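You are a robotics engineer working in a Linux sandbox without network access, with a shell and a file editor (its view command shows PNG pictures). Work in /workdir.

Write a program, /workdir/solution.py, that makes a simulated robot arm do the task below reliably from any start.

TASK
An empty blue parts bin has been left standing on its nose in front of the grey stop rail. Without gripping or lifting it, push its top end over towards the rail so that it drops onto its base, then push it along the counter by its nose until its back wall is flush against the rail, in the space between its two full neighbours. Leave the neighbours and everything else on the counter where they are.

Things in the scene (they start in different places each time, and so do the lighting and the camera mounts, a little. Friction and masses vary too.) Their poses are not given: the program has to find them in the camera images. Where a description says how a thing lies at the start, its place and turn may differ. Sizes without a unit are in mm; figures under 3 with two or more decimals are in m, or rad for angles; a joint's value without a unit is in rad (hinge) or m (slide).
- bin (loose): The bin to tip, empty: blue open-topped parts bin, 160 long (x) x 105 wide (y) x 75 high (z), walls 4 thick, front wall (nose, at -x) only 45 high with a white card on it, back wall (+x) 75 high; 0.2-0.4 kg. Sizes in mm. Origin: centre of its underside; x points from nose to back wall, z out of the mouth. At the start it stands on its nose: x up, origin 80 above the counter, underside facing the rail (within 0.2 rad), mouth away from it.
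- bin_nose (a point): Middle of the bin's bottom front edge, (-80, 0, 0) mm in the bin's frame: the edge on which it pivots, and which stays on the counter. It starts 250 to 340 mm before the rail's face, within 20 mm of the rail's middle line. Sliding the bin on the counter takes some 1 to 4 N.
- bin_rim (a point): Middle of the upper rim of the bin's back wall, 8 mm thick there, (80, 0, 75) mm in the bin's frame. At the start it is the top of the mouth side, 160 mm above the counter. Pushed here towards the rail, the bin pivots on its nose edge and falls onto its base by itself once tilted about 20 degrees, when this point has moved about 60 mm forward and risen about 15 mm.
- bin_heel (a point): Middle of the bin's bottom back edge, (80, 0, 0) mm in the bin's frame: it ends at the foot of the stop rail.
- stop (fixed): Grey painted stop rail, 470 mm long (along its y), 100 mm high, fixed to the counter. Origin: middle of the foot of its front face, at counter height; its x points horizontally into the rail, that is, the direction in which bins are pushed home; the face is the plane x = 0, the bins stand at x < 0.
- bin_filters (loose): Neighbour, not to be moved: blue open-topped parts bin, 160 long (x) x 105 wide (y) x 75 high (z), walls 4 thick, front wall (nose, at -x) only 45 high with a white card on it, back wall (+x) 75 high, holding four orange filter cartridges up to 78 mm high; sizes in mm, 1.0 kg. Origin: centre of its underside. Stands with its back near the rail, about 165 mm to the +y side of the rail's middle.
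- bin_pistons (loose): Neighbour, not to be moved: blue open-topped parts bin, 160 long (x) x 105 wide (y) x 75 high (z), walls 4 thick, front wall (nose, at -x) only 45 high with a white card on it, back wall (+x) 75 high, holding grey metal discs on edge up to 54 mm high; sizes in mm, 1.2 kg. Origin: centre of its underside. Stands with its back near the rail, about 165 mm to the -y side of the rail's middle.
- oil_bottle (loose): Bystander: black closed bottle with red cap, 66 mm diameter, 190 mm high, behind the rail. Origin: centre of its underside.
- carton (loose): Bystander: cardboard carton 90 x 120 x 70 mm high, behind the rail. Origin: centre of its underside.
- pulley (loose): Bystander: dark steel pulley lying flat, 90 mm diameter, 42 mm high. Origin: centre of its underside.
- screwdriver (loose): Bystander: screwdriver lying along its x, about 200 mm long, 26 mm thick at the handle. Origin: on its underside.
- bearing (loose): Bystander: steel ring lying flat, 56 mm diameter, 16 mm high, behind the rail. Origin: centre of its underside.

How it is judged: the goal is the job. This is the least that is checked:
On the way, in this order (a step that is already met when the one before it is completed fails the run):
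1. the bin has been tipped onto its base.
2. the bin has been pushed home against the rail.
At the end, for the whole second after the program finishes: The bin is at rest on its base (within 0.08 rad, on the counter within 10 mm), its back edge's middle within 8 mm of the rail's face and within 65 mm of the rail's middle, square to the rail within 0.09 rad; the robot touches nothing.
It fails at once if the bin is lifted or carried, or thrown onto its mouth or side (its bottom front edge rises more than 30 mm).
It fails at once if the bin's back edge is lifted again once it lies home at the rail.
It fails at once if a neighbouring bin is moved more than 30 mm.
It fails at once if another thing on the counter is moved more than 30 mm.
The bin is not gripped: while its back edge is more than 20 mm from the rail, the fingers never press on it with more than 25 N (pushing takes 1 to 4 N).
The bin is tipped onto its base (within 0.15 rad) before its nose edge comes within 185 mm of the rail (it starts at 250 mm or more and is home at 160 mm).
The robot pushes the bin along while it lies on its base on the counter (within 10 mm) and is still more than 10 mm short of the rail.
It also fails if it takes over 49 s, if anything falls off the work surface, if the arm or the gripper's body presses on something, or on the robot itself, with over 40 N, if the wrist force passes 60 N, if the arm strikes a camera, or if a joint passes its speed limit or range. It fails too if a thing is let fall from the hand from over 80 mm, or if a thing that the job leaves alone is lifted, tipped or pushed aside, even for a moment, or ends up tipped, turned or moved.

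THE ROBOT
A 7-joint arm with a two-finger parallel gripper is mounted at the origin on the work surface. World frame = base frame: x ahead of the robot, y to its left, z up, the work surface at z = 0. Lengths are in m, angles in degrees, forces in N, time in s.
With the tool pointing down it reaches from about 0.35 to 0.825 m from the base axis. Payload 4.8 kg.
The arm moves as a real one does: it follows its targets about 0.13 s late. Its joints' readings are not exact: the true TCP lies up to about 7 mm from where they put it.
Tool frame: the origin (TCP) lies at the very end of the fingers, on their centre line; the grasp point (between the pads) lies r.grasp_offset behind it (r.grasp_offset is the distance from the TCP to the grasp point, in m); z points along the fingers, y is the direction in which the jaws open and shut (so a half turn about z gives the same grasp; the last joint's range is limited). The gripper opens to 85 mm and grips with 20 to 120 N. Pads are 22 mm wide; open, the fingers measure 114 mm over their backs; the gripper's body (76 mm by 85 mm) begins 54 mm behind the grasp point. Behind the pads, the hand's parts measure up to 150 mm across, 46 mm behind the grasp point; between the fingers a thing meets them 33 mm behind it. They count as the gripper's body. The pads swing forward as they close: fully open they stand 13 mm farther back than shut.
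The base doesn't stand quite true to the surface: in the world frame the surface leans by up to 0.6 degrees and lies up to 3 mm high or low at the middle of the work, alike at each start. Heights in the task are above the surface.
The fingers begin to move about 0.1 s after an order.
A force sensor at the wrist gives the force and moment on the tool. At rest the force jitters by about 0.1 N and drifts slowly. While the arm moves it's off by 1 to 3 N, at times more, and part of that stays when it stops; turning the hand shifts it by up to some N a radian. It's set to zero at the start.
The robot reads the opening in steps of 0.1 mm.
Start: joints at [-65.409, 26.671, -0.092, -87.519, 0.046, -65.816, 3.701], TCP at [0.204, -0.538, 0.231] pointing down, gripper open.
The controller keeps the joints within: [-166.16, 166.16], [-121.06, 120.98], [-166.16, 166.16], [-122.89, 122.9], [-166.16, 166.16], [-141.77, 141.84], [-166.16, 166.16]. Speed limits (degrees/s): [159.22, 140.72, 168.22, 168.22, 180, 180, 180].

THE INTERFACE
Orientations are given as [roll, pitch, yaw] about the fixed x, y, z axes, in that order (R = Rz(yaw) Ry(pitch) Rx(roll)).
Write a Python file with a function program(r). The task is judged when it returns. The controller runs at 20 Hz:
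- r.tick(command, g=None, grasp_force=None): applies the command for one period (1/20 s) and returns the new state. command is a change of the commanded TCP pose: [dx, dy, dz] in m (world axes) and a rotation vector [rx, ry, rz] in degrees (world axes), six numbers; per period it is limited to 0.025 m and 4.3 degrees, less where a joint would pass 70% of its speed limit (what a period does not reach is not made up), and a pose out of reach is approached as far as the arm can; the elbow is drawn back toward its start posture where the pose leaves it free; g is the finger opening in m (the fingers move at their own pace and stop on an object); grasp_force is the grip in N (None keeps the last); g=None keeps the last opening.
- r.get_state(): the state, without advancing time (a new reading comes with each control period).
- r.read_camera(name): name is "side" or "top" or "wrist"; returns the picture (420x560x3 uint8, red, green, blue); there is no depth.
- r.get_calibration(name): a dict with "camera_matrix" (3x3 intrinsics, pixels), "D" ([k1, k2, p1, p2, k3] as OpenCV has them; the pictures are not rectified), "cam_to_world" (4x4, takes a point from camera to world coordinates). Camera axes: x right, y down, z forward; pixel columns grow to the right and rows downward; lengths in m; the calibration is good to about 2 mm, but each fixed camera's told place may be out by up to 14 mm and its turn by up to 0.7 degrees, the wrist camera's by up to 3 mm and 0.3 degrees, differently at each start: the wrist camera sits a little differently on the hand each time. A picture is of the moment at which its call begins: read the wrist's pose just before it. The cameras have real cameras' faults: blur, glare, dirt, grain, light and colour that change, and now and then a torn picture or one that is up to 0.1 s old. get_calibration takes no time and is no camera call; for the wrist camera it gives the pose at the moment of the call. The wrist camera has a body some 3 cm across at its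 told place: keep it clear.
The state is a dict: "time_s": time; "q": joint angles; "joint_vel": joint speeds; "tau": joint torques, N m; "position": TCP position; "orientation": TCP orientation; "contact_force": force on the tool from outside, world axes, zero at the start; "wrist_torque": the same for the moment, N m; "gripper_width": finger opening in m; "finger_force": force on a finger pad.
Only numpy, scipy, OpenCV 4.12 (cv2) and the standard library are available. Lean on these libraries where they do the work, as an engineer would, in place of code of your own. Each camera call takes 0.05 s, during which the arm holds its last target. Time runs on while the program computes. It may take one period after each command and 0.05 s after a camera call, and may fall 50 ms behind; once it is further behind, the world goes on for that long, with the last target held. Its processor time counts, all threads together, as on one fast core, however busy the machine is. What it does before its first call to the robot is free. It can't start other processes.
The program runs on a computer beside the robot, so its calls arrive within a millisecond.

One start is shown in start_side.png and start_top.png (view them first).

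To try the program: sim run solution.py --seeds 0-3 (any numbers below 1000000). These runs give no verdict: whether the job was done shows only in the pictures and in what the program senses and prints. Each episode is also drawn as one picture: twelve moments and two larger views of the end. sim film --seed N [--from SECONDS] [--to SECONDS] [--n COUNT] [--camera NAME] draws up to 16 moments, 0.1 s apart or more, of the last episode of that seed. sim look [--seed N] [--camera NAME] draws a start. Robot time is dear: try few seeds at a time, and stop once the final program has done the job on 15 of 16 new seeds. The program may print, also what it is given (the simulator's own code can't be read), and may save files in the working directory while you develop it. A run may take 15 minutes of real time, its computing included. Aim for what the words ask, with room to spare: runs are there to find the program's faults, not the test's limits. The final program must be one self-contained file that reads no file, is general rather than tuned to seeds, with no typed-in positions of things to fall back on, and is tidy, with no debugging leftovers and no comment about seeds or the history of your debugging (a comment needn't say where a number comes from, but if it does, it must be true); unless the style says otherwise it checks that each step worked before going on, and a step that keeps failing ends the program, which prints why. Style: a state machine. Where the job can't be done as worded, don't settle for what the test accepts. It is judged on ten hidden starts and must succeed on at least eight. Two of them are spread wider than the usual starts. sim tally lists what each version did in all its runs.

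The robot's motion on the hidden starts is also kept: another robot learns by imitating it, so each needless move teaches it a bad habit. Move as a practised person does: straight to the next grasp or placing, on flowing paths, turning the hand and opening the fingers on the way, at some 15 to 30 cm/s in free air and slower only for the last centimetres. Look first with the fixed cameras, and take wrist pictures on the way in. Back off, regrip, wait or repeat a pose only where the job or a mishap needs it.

View /workdir/start_side.png

View /workdir/start_top.png

```bash
cd /workdir; ls -la; sim --help; sim run --help; sim look --help; sim film --help; nproc; python3 -c "import cv2,scipy,numpy;print(cv2.__version__,scipy.__version__,numpy.__version__)"
```

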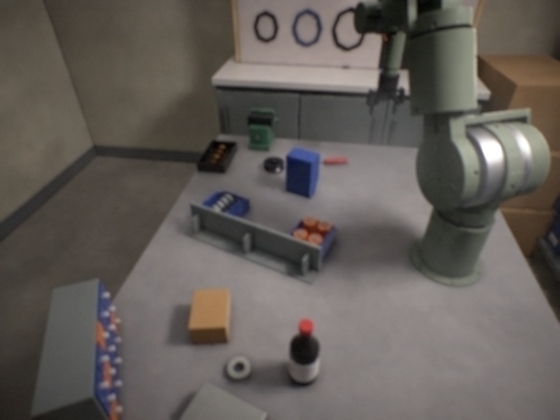

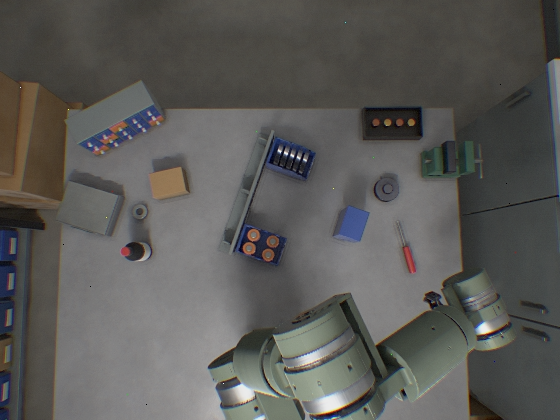

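```text
total 556
drwxr-xr-x  3 agent agent   4096 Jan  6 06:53 .
drwxr-xr-x 23 root  root    4096 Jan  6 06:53 ..
drwxr-xr-x  2 agent agent   4096 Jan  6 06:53 pics
-rw-r--r--  1 agent agent 241632 Jan  1  1970 start_side.png
-rw-r--r--  1 agent agent 314038 Jan  1  1970 start_top.png
usage: sim [-h] {run,look,film,tally} ...

positional arguments:
  {run,look,film,tally}

options:
  -h, --help            show this help message and exit
usage: sim run [-h] [--seeds SEEDS] [--film] program

positional arguments:
  program

options:
  -h, --help     show this help message and exit
  --seeds SEEDS
  --film
usage: sim look [-h] [--seed SEED] [--camera CAMERA]

options:
  -h, --help       show this help message and exit
  --seed SEED
  --camera CAMERA
usage: sim film [-h] [--seed SEED] [--from START] [--to STOP] [--n N]
                [--camera CAMERA]

options:
  -h, --help       show this help message and exit
  --seed SEED
  --from START
  --to STOP
  --n N
  --camera CAMERA
4
4.12.0 1.16.1 2.3.5
```

```bash
cd /workdir; mkdir -p d; cat > probe.py <<'E'
import numpy as np, cv2, pickle, time, os
def program(r):
    o={'state':r.get_state()}
    for n in ('top','side','wrist'):
        o[n]=(r.get_calibration(n),[r.read_camera(n) for _ in range(3)])
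    k=len([f for f in os.listdir('d') if f.startswith('p')])
    pickle.dump(o,open('d/p%d_%d.pkl'%(k,os.getpid()),'wb'))
    np.set_printoptions(precision=4,suppress=True)
    print(k,r.grasp_offset,o['state'])
    for n in ('top','side','wrist'): print(n,o[n][0])
E
sim run probe.py --seeds 0-1; ls d pics
```

```text
seed 0: ran (1.75 s)
  peaks (forces smoothed over 0.04 s; joint_speed as a share of its limit): {'wrist_N': 0.07, 'joint_speed': 0.0}
  printed:
    1 0.0187 {'time_s': 0.0, 'q': array([-65.4091,  26.7121,  -0.0855, -87.5584,   0.0495, -65.8178,
             3.7029]), 'joint_vel': array([-0.2172, -0.0885, -0.169 , -0.0093,  0.1185,  0.3368,  0.0262]), 'tau': array([ -0.7947, -73.7346,  -4.9513,  27.1732,  -1.2569,  -0.0284,
             0.0109]), 'position': array([ 0.204 , -0.5371,  0.2306]), 'orientation': array([-179.9991,    0.0884,  -69.2066]), 'contact_force': array([0., 0., 0.]), 'wrist_torque': array([-0.0033, -0.0021, -0.005 ]), 'finger_force': 0.0, 'gripper_width': 0.085347}
    top {'camera_matrix': array([[405.7433,   0.    , 281.18  ],
           [  0.    , 405.8892, 209.5817],
           [  0.    ,   0.    ,   1.    ]]), 'D': array([ 0.0087, -0.0566, -0.0003,  0.0001,  0.0376]), 'cam_to_world': array([[-0.013 , -0.9919,  0.1262,  0.3733],
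           [-0.9999,  0.0135,  0.0031, -0.073 ],
           [-0.0048, -0.1262, -0.992 ,  1.5098],
           [ 0.    ,  0.    ,  0.    ,  1.    ]])}
    side {'camera_matrix': array([[373.1233,   0.    , 279.5   ],
           [  0.    , 373.1233, 209.5   ],
           [  0.    ,   0.    ,   1.    ]]), 'D': array([-0.05,  0.06,  0.  ,  0.  ,  0.  ]), 'cam_to_world': array([[-0.9862, -0.1048,  0.1282,  0.3953],
           [-0.1652,  0.5655, -0.808 ,  0.8972],
           [ 0.0122, -0.8181, -0.575 ,  0.787 ],
           [ 0.    ,  0.    ,  0.    ,  1.    ]])}
    wrist {'camera_matrix': array([[292.0167,   0.    , 279.5   ],
           [  0.    , 296.1583, 209.5   ],
           [  0.    ,   0.    ,   1.    ]]), 'D': array([-0.0428, -0.001 ,  0.    ,  0.    ,  0.    ]), 'cam_to_world': array([[-0.9351, -0.3369, -0.11  ,  0.246 ],
           [-0.3544,  0.8895,  0.2884, -0.6063],
           [ 0.0007,  0.3087, -0.9512,  0.3718],
           [ 0.    ,  0.    ,  0.    ,  1.    ]])}
seed 1: ran (1.75 s)
  peaks (forces smoothed over 0.04 s; joint_speed as a share of its limit): {'wrist_N': 0.07, 'joint_speed': 0.0}
  printed:
    0 0.0187 {'time_s': 0.0, 'q': array([-65.4081,  26.713 ,  -0.087 , -87.5594,   0.0498, -65.8151,
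             3.7009]), 'joint_vel': array([-0.1862, -0.0097,  0.2359,  0.1743,  0.1451,  0.1757,  0.087 ]), 'tau': array([ -0.7931, -73.7228,  -4.9456,  27.1872,  -1.2464,  -0.0239,
             0.0107]), 'position': array([ 0.204 , -0.5371,  0.2306]), 'orientation': array([-179.9994,    0.0877,  -69.2049]), 'contact_force': array([0., 0., 0.]), 'wrist_torque': array([ 0.0049, -0.0112,  0.0033]), 'finger_force': 0.0, 'gripper_width': 0.085347}
    top {'camera_matrix': array([[405.7433,   0.    , 281.18  ],
           [  0.    , 405.8892, 209.5817],
           [  0.    ,   0.    ,   1.    ]]), 'D': array([ 0.0087, -0.0566, -0.0003,  0.0001,  0.0376]), 'cam_to_world': array([[-0.02  , -0.9909,  0.1332,  0.3449],
           [-0.9997,  0.0217,  0.0109, -0.0599],
           [-0.0137, -0.133 , -0.991 ,  1.525 ],
           [ 0.    ,  0.    ,  0.    ,  1.    ]])}
    side {'camera_matrix': array([[373.1233,   0.    , 279.5   ],
           [  0.    , 373.1233, 209.5   ],
           [  0.    ,   0.    ,   1.    ]]), 'D': array([-0.05,  0.06,  0.  ,  0.  ,  0.  ]), 'cam_to_world': array([[-0.9906, -0.0578,  0.1237,  0.3946],
           [-0.1343,  0.5746, -0.8074,  0.9109],
           [-0.0244, -0.8164, -0.5769,  0.8035],
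           [ 0.    ,  0.    ,  0.    ,  1.    ]])}
    wrist {'camera_matrix': array([[292.0167,   0.    , 279.5   ],
           [  0.    , 296.1583, 209.5   ],
           [  0.    ,   0.    ,   1.    ]]), 'D': array([-0.0428, -0.001 ,  0.    ,  0.    ,  0.    ]), 'cam_to_world': array([[-0.9351, -0.3369, -0.11  ,  0.246 ],
           [-0.3544,  0.8895,  0.2884, -0.6063],
           [ 0.0007,  0.3087, -0.9512,  0.3718],
           [ 0.    ,  0.    ,  0.    ,  1.    ]])}
2 run
d:
p0_866.pkl
p1_865.pkl

pics:
```

```bash
cd /workdir; for s in 2 3 4 5 6 7; do sim look --seed $s --camera top; done; ls pics . ; python3 -c "
import pickle,cv2,numpy as np,glob
ims=[]
for f in sorted(glob.glob('d/p*')):
    o=pickle.load(open(f,'rb'))
    ims.append(np.hstack([o[n][1][0] for n in ('top','side','wrist')]))
cv2.imwrite('v.png',np.vstack(ims)[...,::-1])
cv2.imwrite('v2.png',cv2.resize(o['top'][1][0][100:300,190:430,::-1],None,fx=5,fy=5,interpolation=cv2.INTER_CUBIC))
"
```

View /workdir/v.png

View /workdir/v2.png

```text
picture: /workdir/pics/look_1.png
picture: /workdir/pics/look_2.png
picture: /workdir/pics/look_3.png
picture: /workdir/pics/look_4.png
picture: /workdir/pics/look_5.png
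picture: /workdir/pics/look_6.png
.:
d
pics
probe.py
start_side.png
start_top.png

pics:
look_1.png
look_2.png
look_3.png
look_4.png
look_5.png
look_6.png
```

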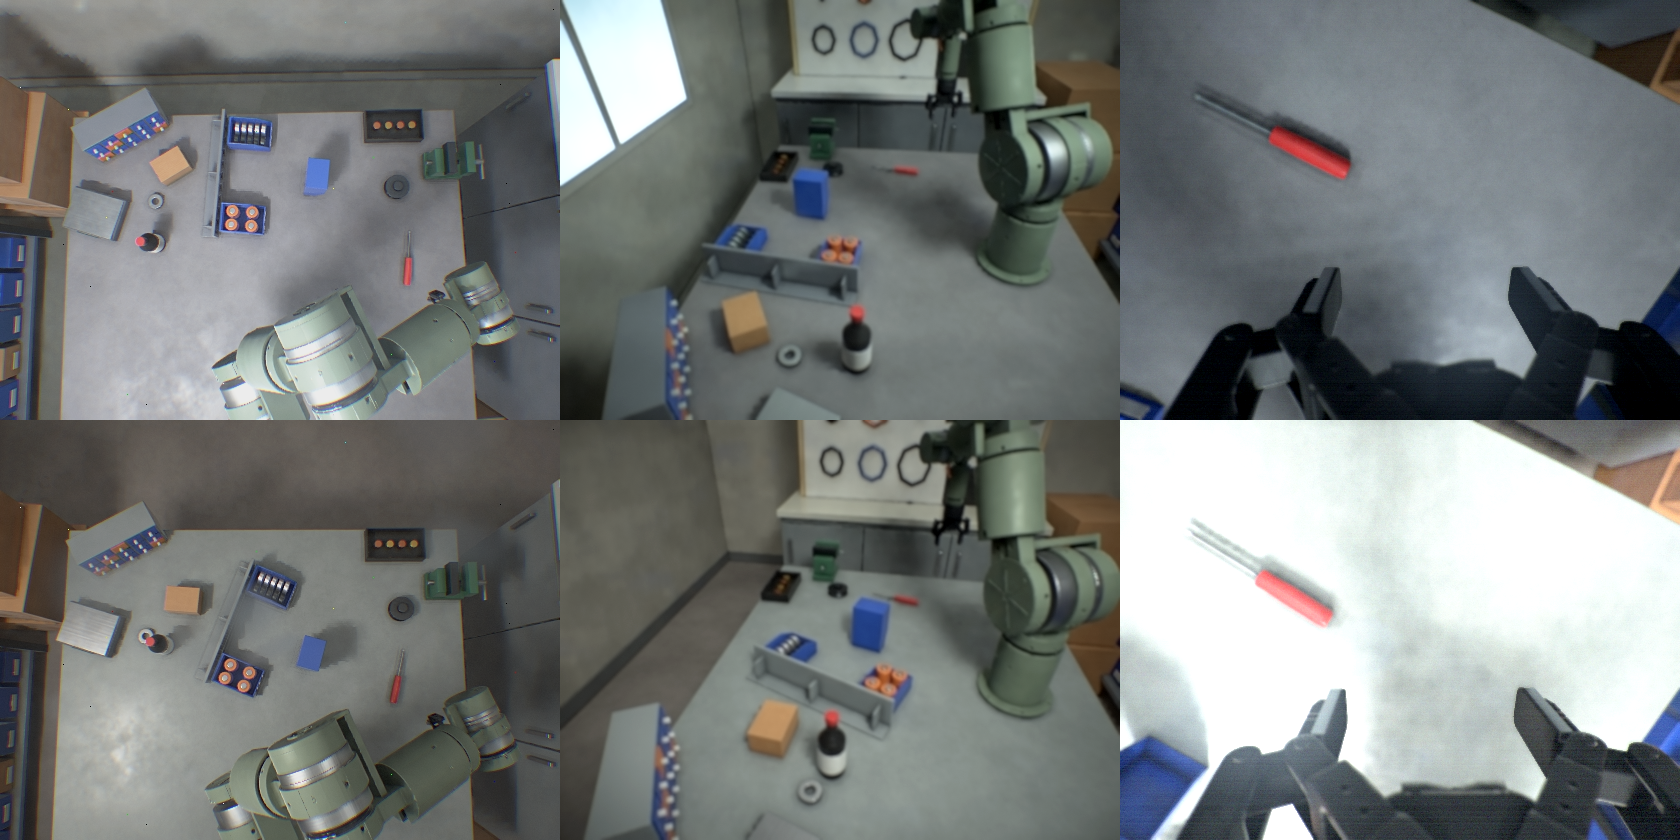

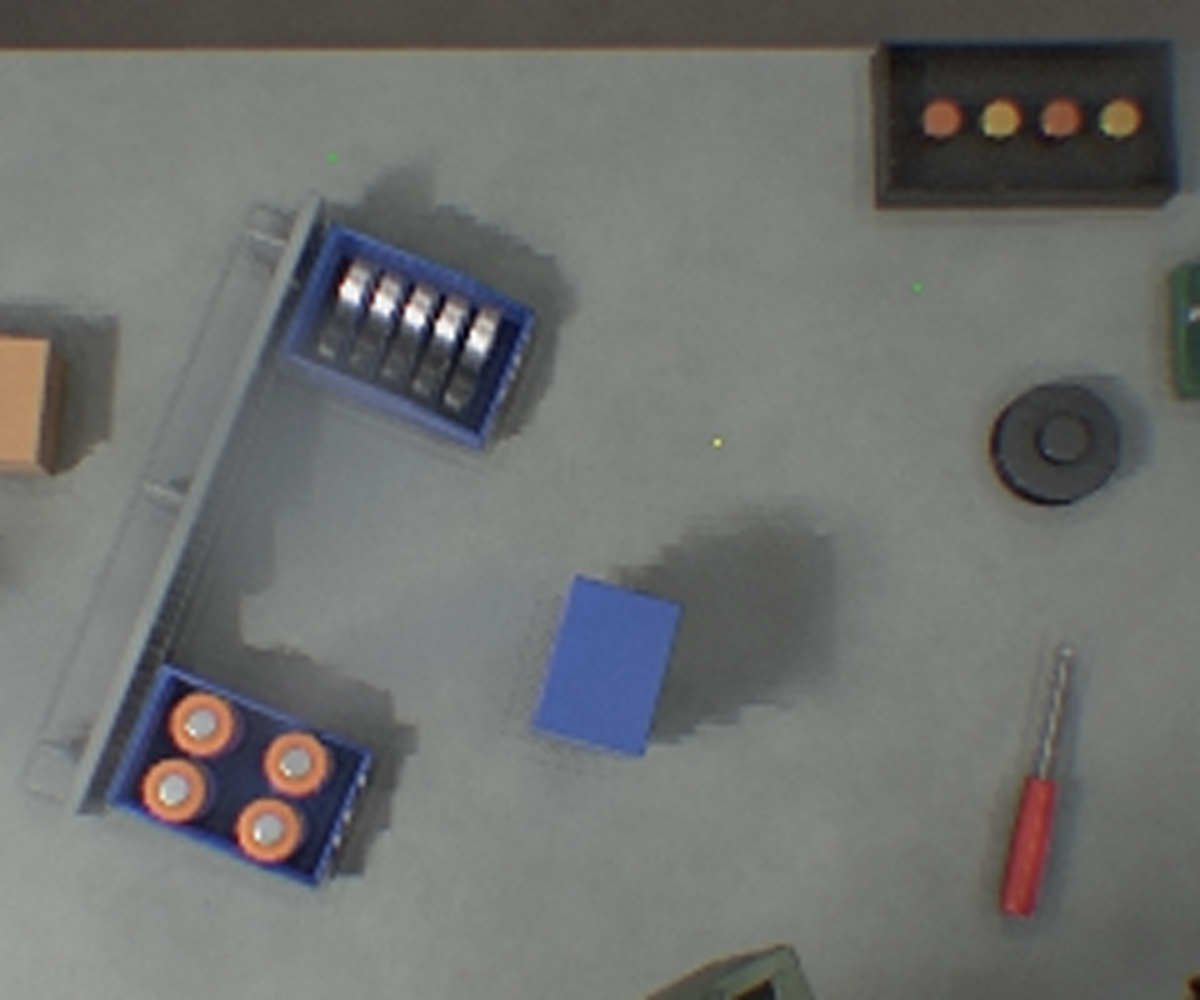

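```bash
cd /workdir; python3 -c "
import cv2,numpy as np
ims=[cv2.imread('pics/look_%d.png'%i) for i in range(1,7)]
print(ims[0].shape)
ims=[cv2.resize(i[80:330,150:480],None,fx=2,fy=2,interpolation=cv2.INTER_CUBIC) for i in ims]
cv2.imwrite('v.png',np.vstack([np.hstack(ims[:3]),np.hstack(ims[3:])]))
"
```

View /workdir/v.png

```text
(420, 560, 3)
```

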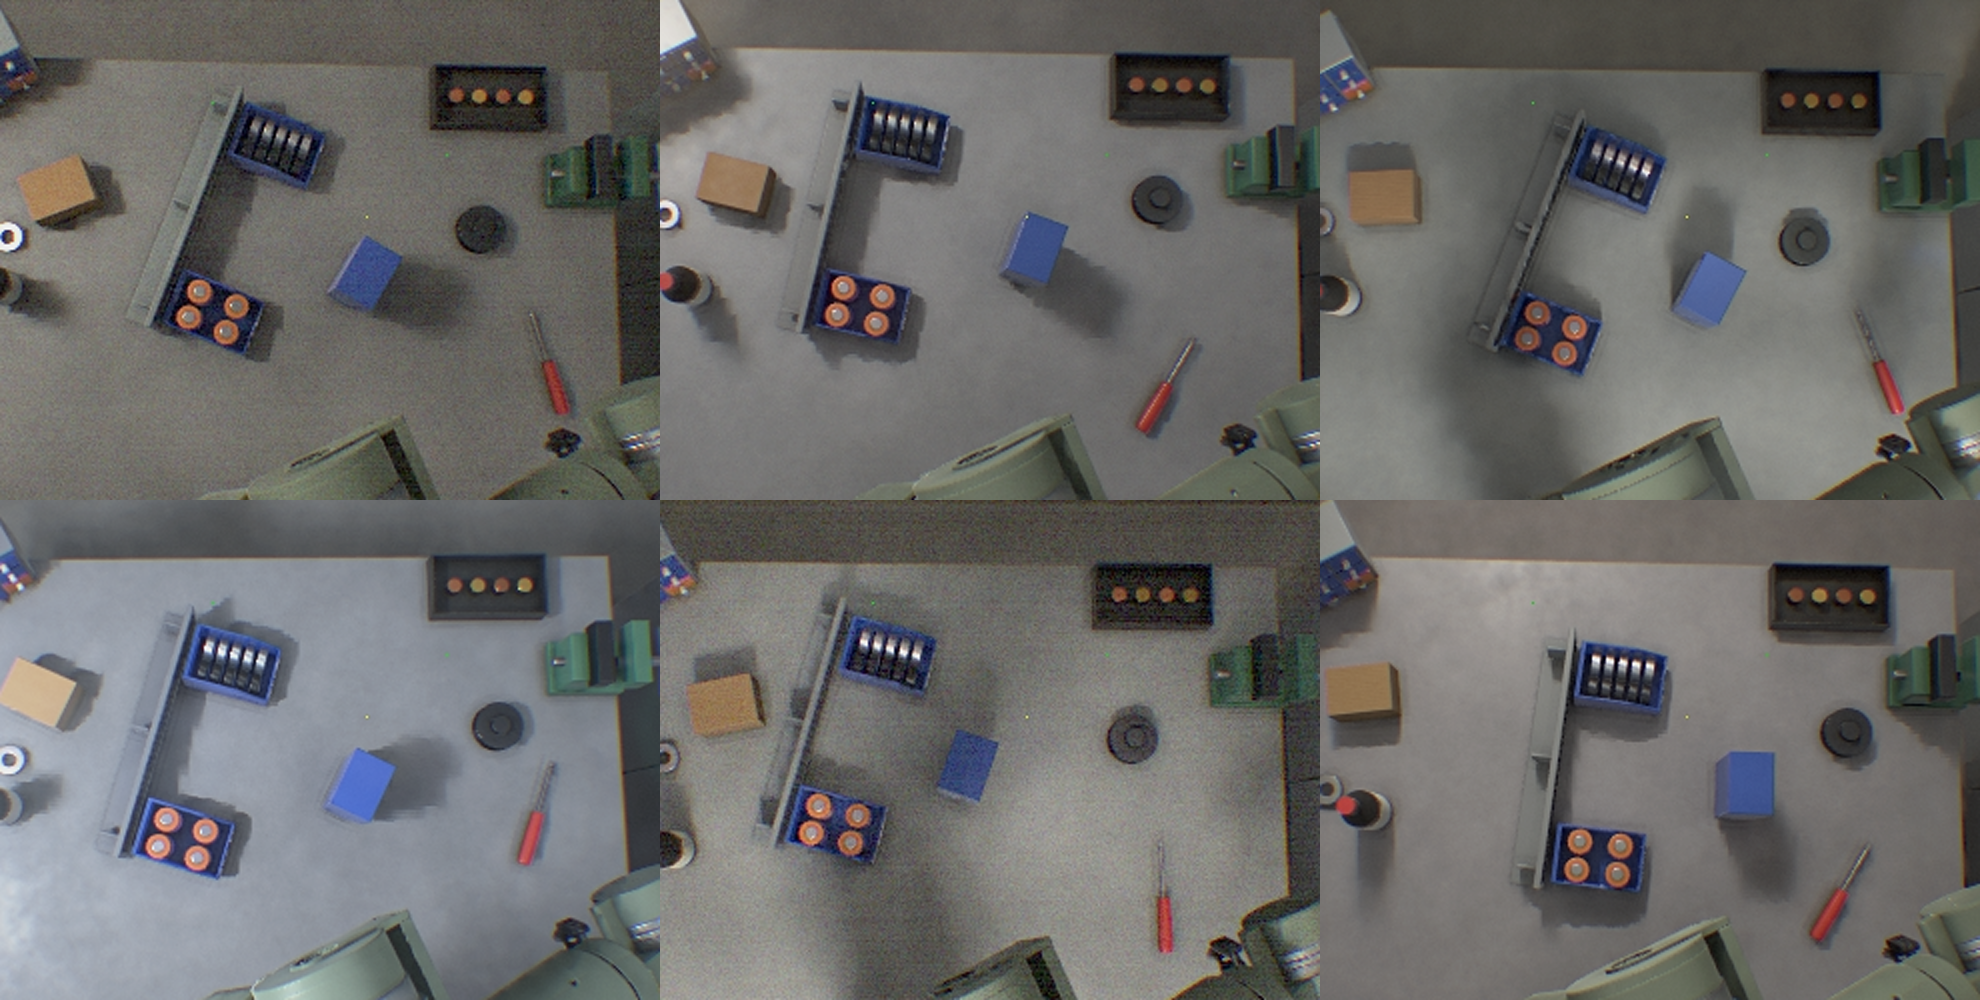

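```bash
cd /workdir; cat > probe.py <<'E'
import numpy as np, cv2, pickle, time, os
from scipy.spatial.transform import Rotation as Ro
def program(r):
    o={'state':r.get_state(),'w':[]}
    for n in ('top','side'):
        o[n]=(r.get_calibration(n),[r.read_camera(n) for _ in range(3)])
    # hover only, well above everything
    p0=o['state']['position']; goal=np.array([0.54,-0.27,0.25]); N=40; prev=0
    for i in range(N):
        s=(i+1)/N; s=s*s*(3-2*s); d=s-prev; prev=s
        r.tick(list((goal-p0)*d)+[0,0,-38*d])
    for g in (0.085,0.06):
        for i in range(8): st=r.tick([0]*6,g=g)
        o['w'].append((st,r.get_calibration('wrist'),r.read_camera('wrist')))
    o['top2']=r.read_camera('top');o['side2']=r.read_camera('side')
    print(st)
    pickle.dump(o,open('d/q_%d.pkl'%(os.getpid()),'wb'))
E
sim run probe.py --seeds 2-4; python3 -c "
import pickle,cv2,numpy as np,glob
ims=[]
for f in sorted(glob.glob('d/q*')):
    o=pickle.load(open(f,'rb'))
    ims.append(np.hstack([o['w'][0][2],o['w'][1][2],o['top2']]))
cv2.imwrite('v.png',np.vstack(ims)[...,::-1])
"
```

View /workdir/v.png

```text
seed 2: ran (4.6 s)
  peaks (forces smoothed over 0.04 s; joint_speed as a share of its limit): {'wrist_N': 0.72, 'joint_speed': 0.34}
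  printed:
    {'time_s': 3.15, 'q': array([-23.88947522,  28.74470574,   1.40414894, -81.13664022,
            -0.70550914, -70.14722566,  84.71395607]), 'joint_vel': array([-0.02987991, -0.04812155,  0.45170314, -0.14703974, -0.22680921,
           -0.0125914 , -0.03992679]), 'tau': array([-10.47376254, -49.76386621,   8.59841389,  50.01584086,
            -8.90837928,  -5.74741112,   0.72293471]), 'position': array([ 0.54044045, -0.26961129,  0.25043548]), 'orientation': array([ 1.79981286e+02,  1.35020654e-02, -1.07130244e+02]), 'contact_force': array([ 0.1502266 , -0.24550626,  0.00622677]), 'wrist_torque': array([0.01689323, 0.01156073, 0.00212875]), 'finger_force': 0.0, 'gripper_width': 0.05995}
seed 3: ran (4.6 s)
  peaks (forces smoothed over 0.04 s; joint_speed as a share of its limit): {'wrist_N': 0.72, 'joint_speed': 0.34}
  printed:
    {'time_s': 3.15, 'q': array([-23.88759723,  28.7456029 ,   1.40576222, -81.13514673,
            -0.70647699, -70.14839802,  84.71408426]), 'joint_vel': array([-0.03722286,  0.05627509,  0.38451092,  0.11716683, -0.13513944,
            0.09885044, -0.04303238]), 'tau': array([-10.51423021, -49.75742861,   8.61735505,  50.02988768,
            -8.91069779,  -5.74032367,   0.71100628]), 'position': array([ 0.54046079, -0.26958732,  0.25043502]), 'orientation': array([ 1.79980721e+02,  1.34359245e-02, -1.07126768e+02]), 'contact_force': array([ 0.05700648, -0.20704397, -0.22099148]), 'wrist_torque': array([ 0.0088184 , -0.02295477, -0.01567746]), 'finger_force': 0.0, 'gripper_width': 0.05995}
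seed 4: ran (4.6 s)
  peaks (forces smoothed over 0.04 s; joint_speed as a share of its limit): {'wrist_N': 0.72, 'joint_speed': 0.34}
  printed:
    {'time_s': 3.15, 'q': array([-23.88670046,  28.74627135,   1.40509432, -81.13634348,
            -0.70479784, -70.1472304 ,  84.71397545]), 'joint_vel': array([-0.12690047,  0.00199719,  0.30831352,  0.21084235,  0.05971127,
            0.17219038,  0.1081513 ]), 'tau': array([-10.49382231, -49.75752553,   8.63882329,  50.03025021,
            -8.89618026,  -5.73941437,   0.70376882]), 'position': array([ 0.54046049, -0.26957313,  0.25041911]), 'orientation': array([ 1.79980137e+02,  1.47757806e-02, -1.07126905e+02]), 'contact_force': array([-0.07392672,  0.41899063,  0.08362907]), 'wrist_torque': array([ 0.00990474,  0.00455318, -0.01386015]), 'finger_force': 0.0, 'gripper_width': 0.05995}
seed 2 drawn, picture: /workdir/pics/film_5_2.png
seed 3 drawn, picture: /workdir/pics/film_5_3.png
seed 4 drawn, picture: /workdir/pics/film_5_4.png
3 run
```

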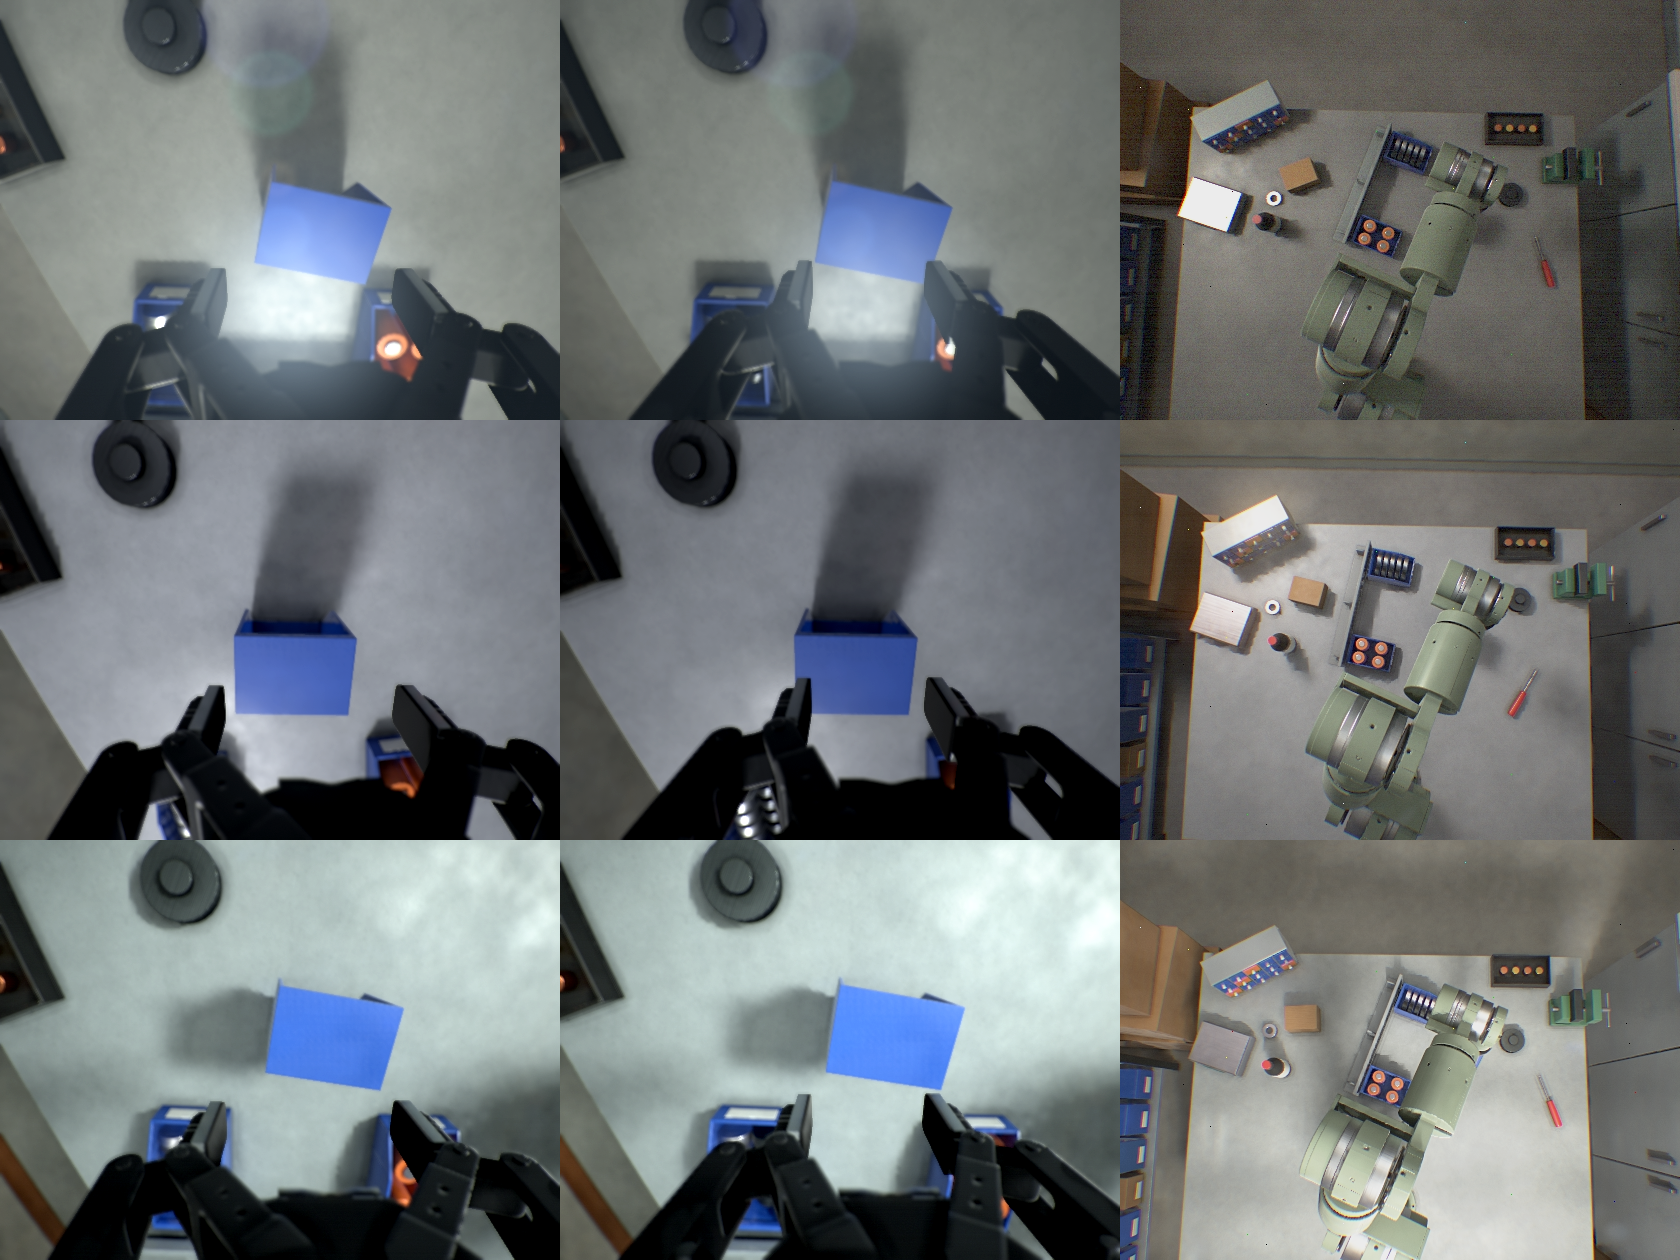

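```bash
cd /workdir; cat > vis.py <<'E'
import numpy as np, cv2, itertools
from scipy.optimize import least_squares
cv2.setNumThreads(1)
LENGTH, WIDTH, HEIGHT, NOSE_HEIGHT = 0.160, 0.105, 0.075, 0.045
RAIL_LENGTH, RAIL_HEIGHT = 0.470, 0.100
NEIGHBOUR_SPACING = 0.330
def unit(a): return np.array([np.cos(a), np.sin(a)])
def left(a): return np.array([-np.sin(a), np.cos(a)])
def wrap(a): return (a + np.pi) % (2*np.pi) - np.pi
def place(pose, pts):
    out = np.array(pts, float)
    out[..., :2] = pose[:2] + out[..., :1]*unit(pose[2]) + out[..., 1:2]*left(pose[2])
    return out
class Shape:
    def __init__(self, standing):
        w = WIDTH/2
        profile = [(0, NOSE_HEIGHT), (0, 0), (LENGTH, 0), (LENGTH, HEIGHT), (0.0, HEIGHT)]
        if standing: profile = [(-z, x) for x, z in profile]
        sides = [np.array([(x, y, z) for x, z in profile]) for y in (-w, w)]
        a, b = sides
        self.faces = sides + [np.array([a[i], a[i+1], b[i+1], b[i]]) for i in range(3)]
        edges = [(s[i-1], s[i]) for s in sides for i in range(len(s))] + [(a[i], b[i]) for i in range(4)]
        pts, dirs = [], []
        for p, q in edges:
            l = np.linalg.norm(q-p); n = max(int(l/0.005), 1)
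            pts += [p + (q-p)*(k+.5)/n for k in range(n)]; dirs += [(q-p)/l]*n
        self.points, self.ahead = np.array(pts), np.array(pts) + 0.001*np.array(dirs)
STANDING, LYING = Shape(True), Shape(False)
class View:
    def __init__(self, image, calib):
        self.K, self.D, self.T = (np.asarray(calib[k], float) for k in ('camera_matrix','D','cam_to_world'))
        self.rgb = cv2.GaussianBlur(image.astype(np.float32), (0,0), 0.7)
        tint = np.median(self.rgb[::8, ::8].reshape(-1,3), axis=0)
        r, g, b = cv2.split(self.rgb * (tint.mean()/tint).astype(np.float32))
        self.grey = (r+g+b)/3
        self.excess = b - (r+g)/2
        self.blue = (b - np.maximum(r, g)) / (b + 25)
    def project(self, pts):
        c = (np.reshape(pts, (-1,3)) - self.T[:3,3]) @ self.T[:3,:3]
        x, y = c[:,0]/c[:,2], c[:,1]/c[:,2]
        k1,k2,p1,p2,k3 = self.D; r2 = x*x+y*y; f = 1 + r2*(k1 + r2*(k2 + r2*k3))
        u = x*f + 2*p1*x*y + p2*(r2+2*x*x); v = y*f + p1*(r2+2*y*y) + 2*p2*x*y
        return np.stack([self.K[0,0]*u+self.K[0,2], self.K[1,1]*v+self.K[1,2]], -1).reshape(np.shape(pts)[:-1]+(2,))
    def on_plane(self, px, z):
        n = cv2.undistortPoints(np.reshape(px, (-1,1,2)).astype(float), self.K, self.D)[:,0]
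        ray = np.c_[n, np.ones(len(n))] @ self.T[:3,:3].T
        return (self.T[:3,3] + ray*((z - self.T[2,3])/ray[:,2:]))[:, :2]
E
python3 -c "
import pickle,cv2,numpy as np,glob
from vis import *
ims=[]
for f in sorted(glob.glob('d/q*'))+sorted(glob.glob('d/p*')):
    o=pickle.load(open(f,'rb'))
    t=View(np.mean(o['top'][1],0),o['top'][0])
    w=View(o['w'][1][2],o['w'][1][1]) if 'w' in o else View(o['wrist'][1][0],o['wrist'][0])
    c=lambda a:cv2.resize(a[110:290,190:400],(490,420),interpolation=cv2.INTER_CUBIC)
    ims.append(np.hstack([c(t.blue)*400+50,c(t.grey)*2-50,w.blue*400+50]))
cv2.imwrite('v.png',np.clip(np.vstack(ims),0,255))
o=pickle.load(open('d/q'+sorted(glob.glob('d/q*'))[1][3:],'rb'))
cv2.imwrite('v2.png',cv2.resize(np.mean(o['side'][1],0)[130:310,130:370,::-1],None,fx=5,fy=5,interpolation=cv2.INTER_CUBIC))
"
```

View /workdir/v.png

View /workdir/pics/film_5_3.png

```text
[ WARN:0@0.408] global loadsave.cpp:1063 imwrite_ Unsupported depth image for selected encoder is fallbacked to CV_8U.
```

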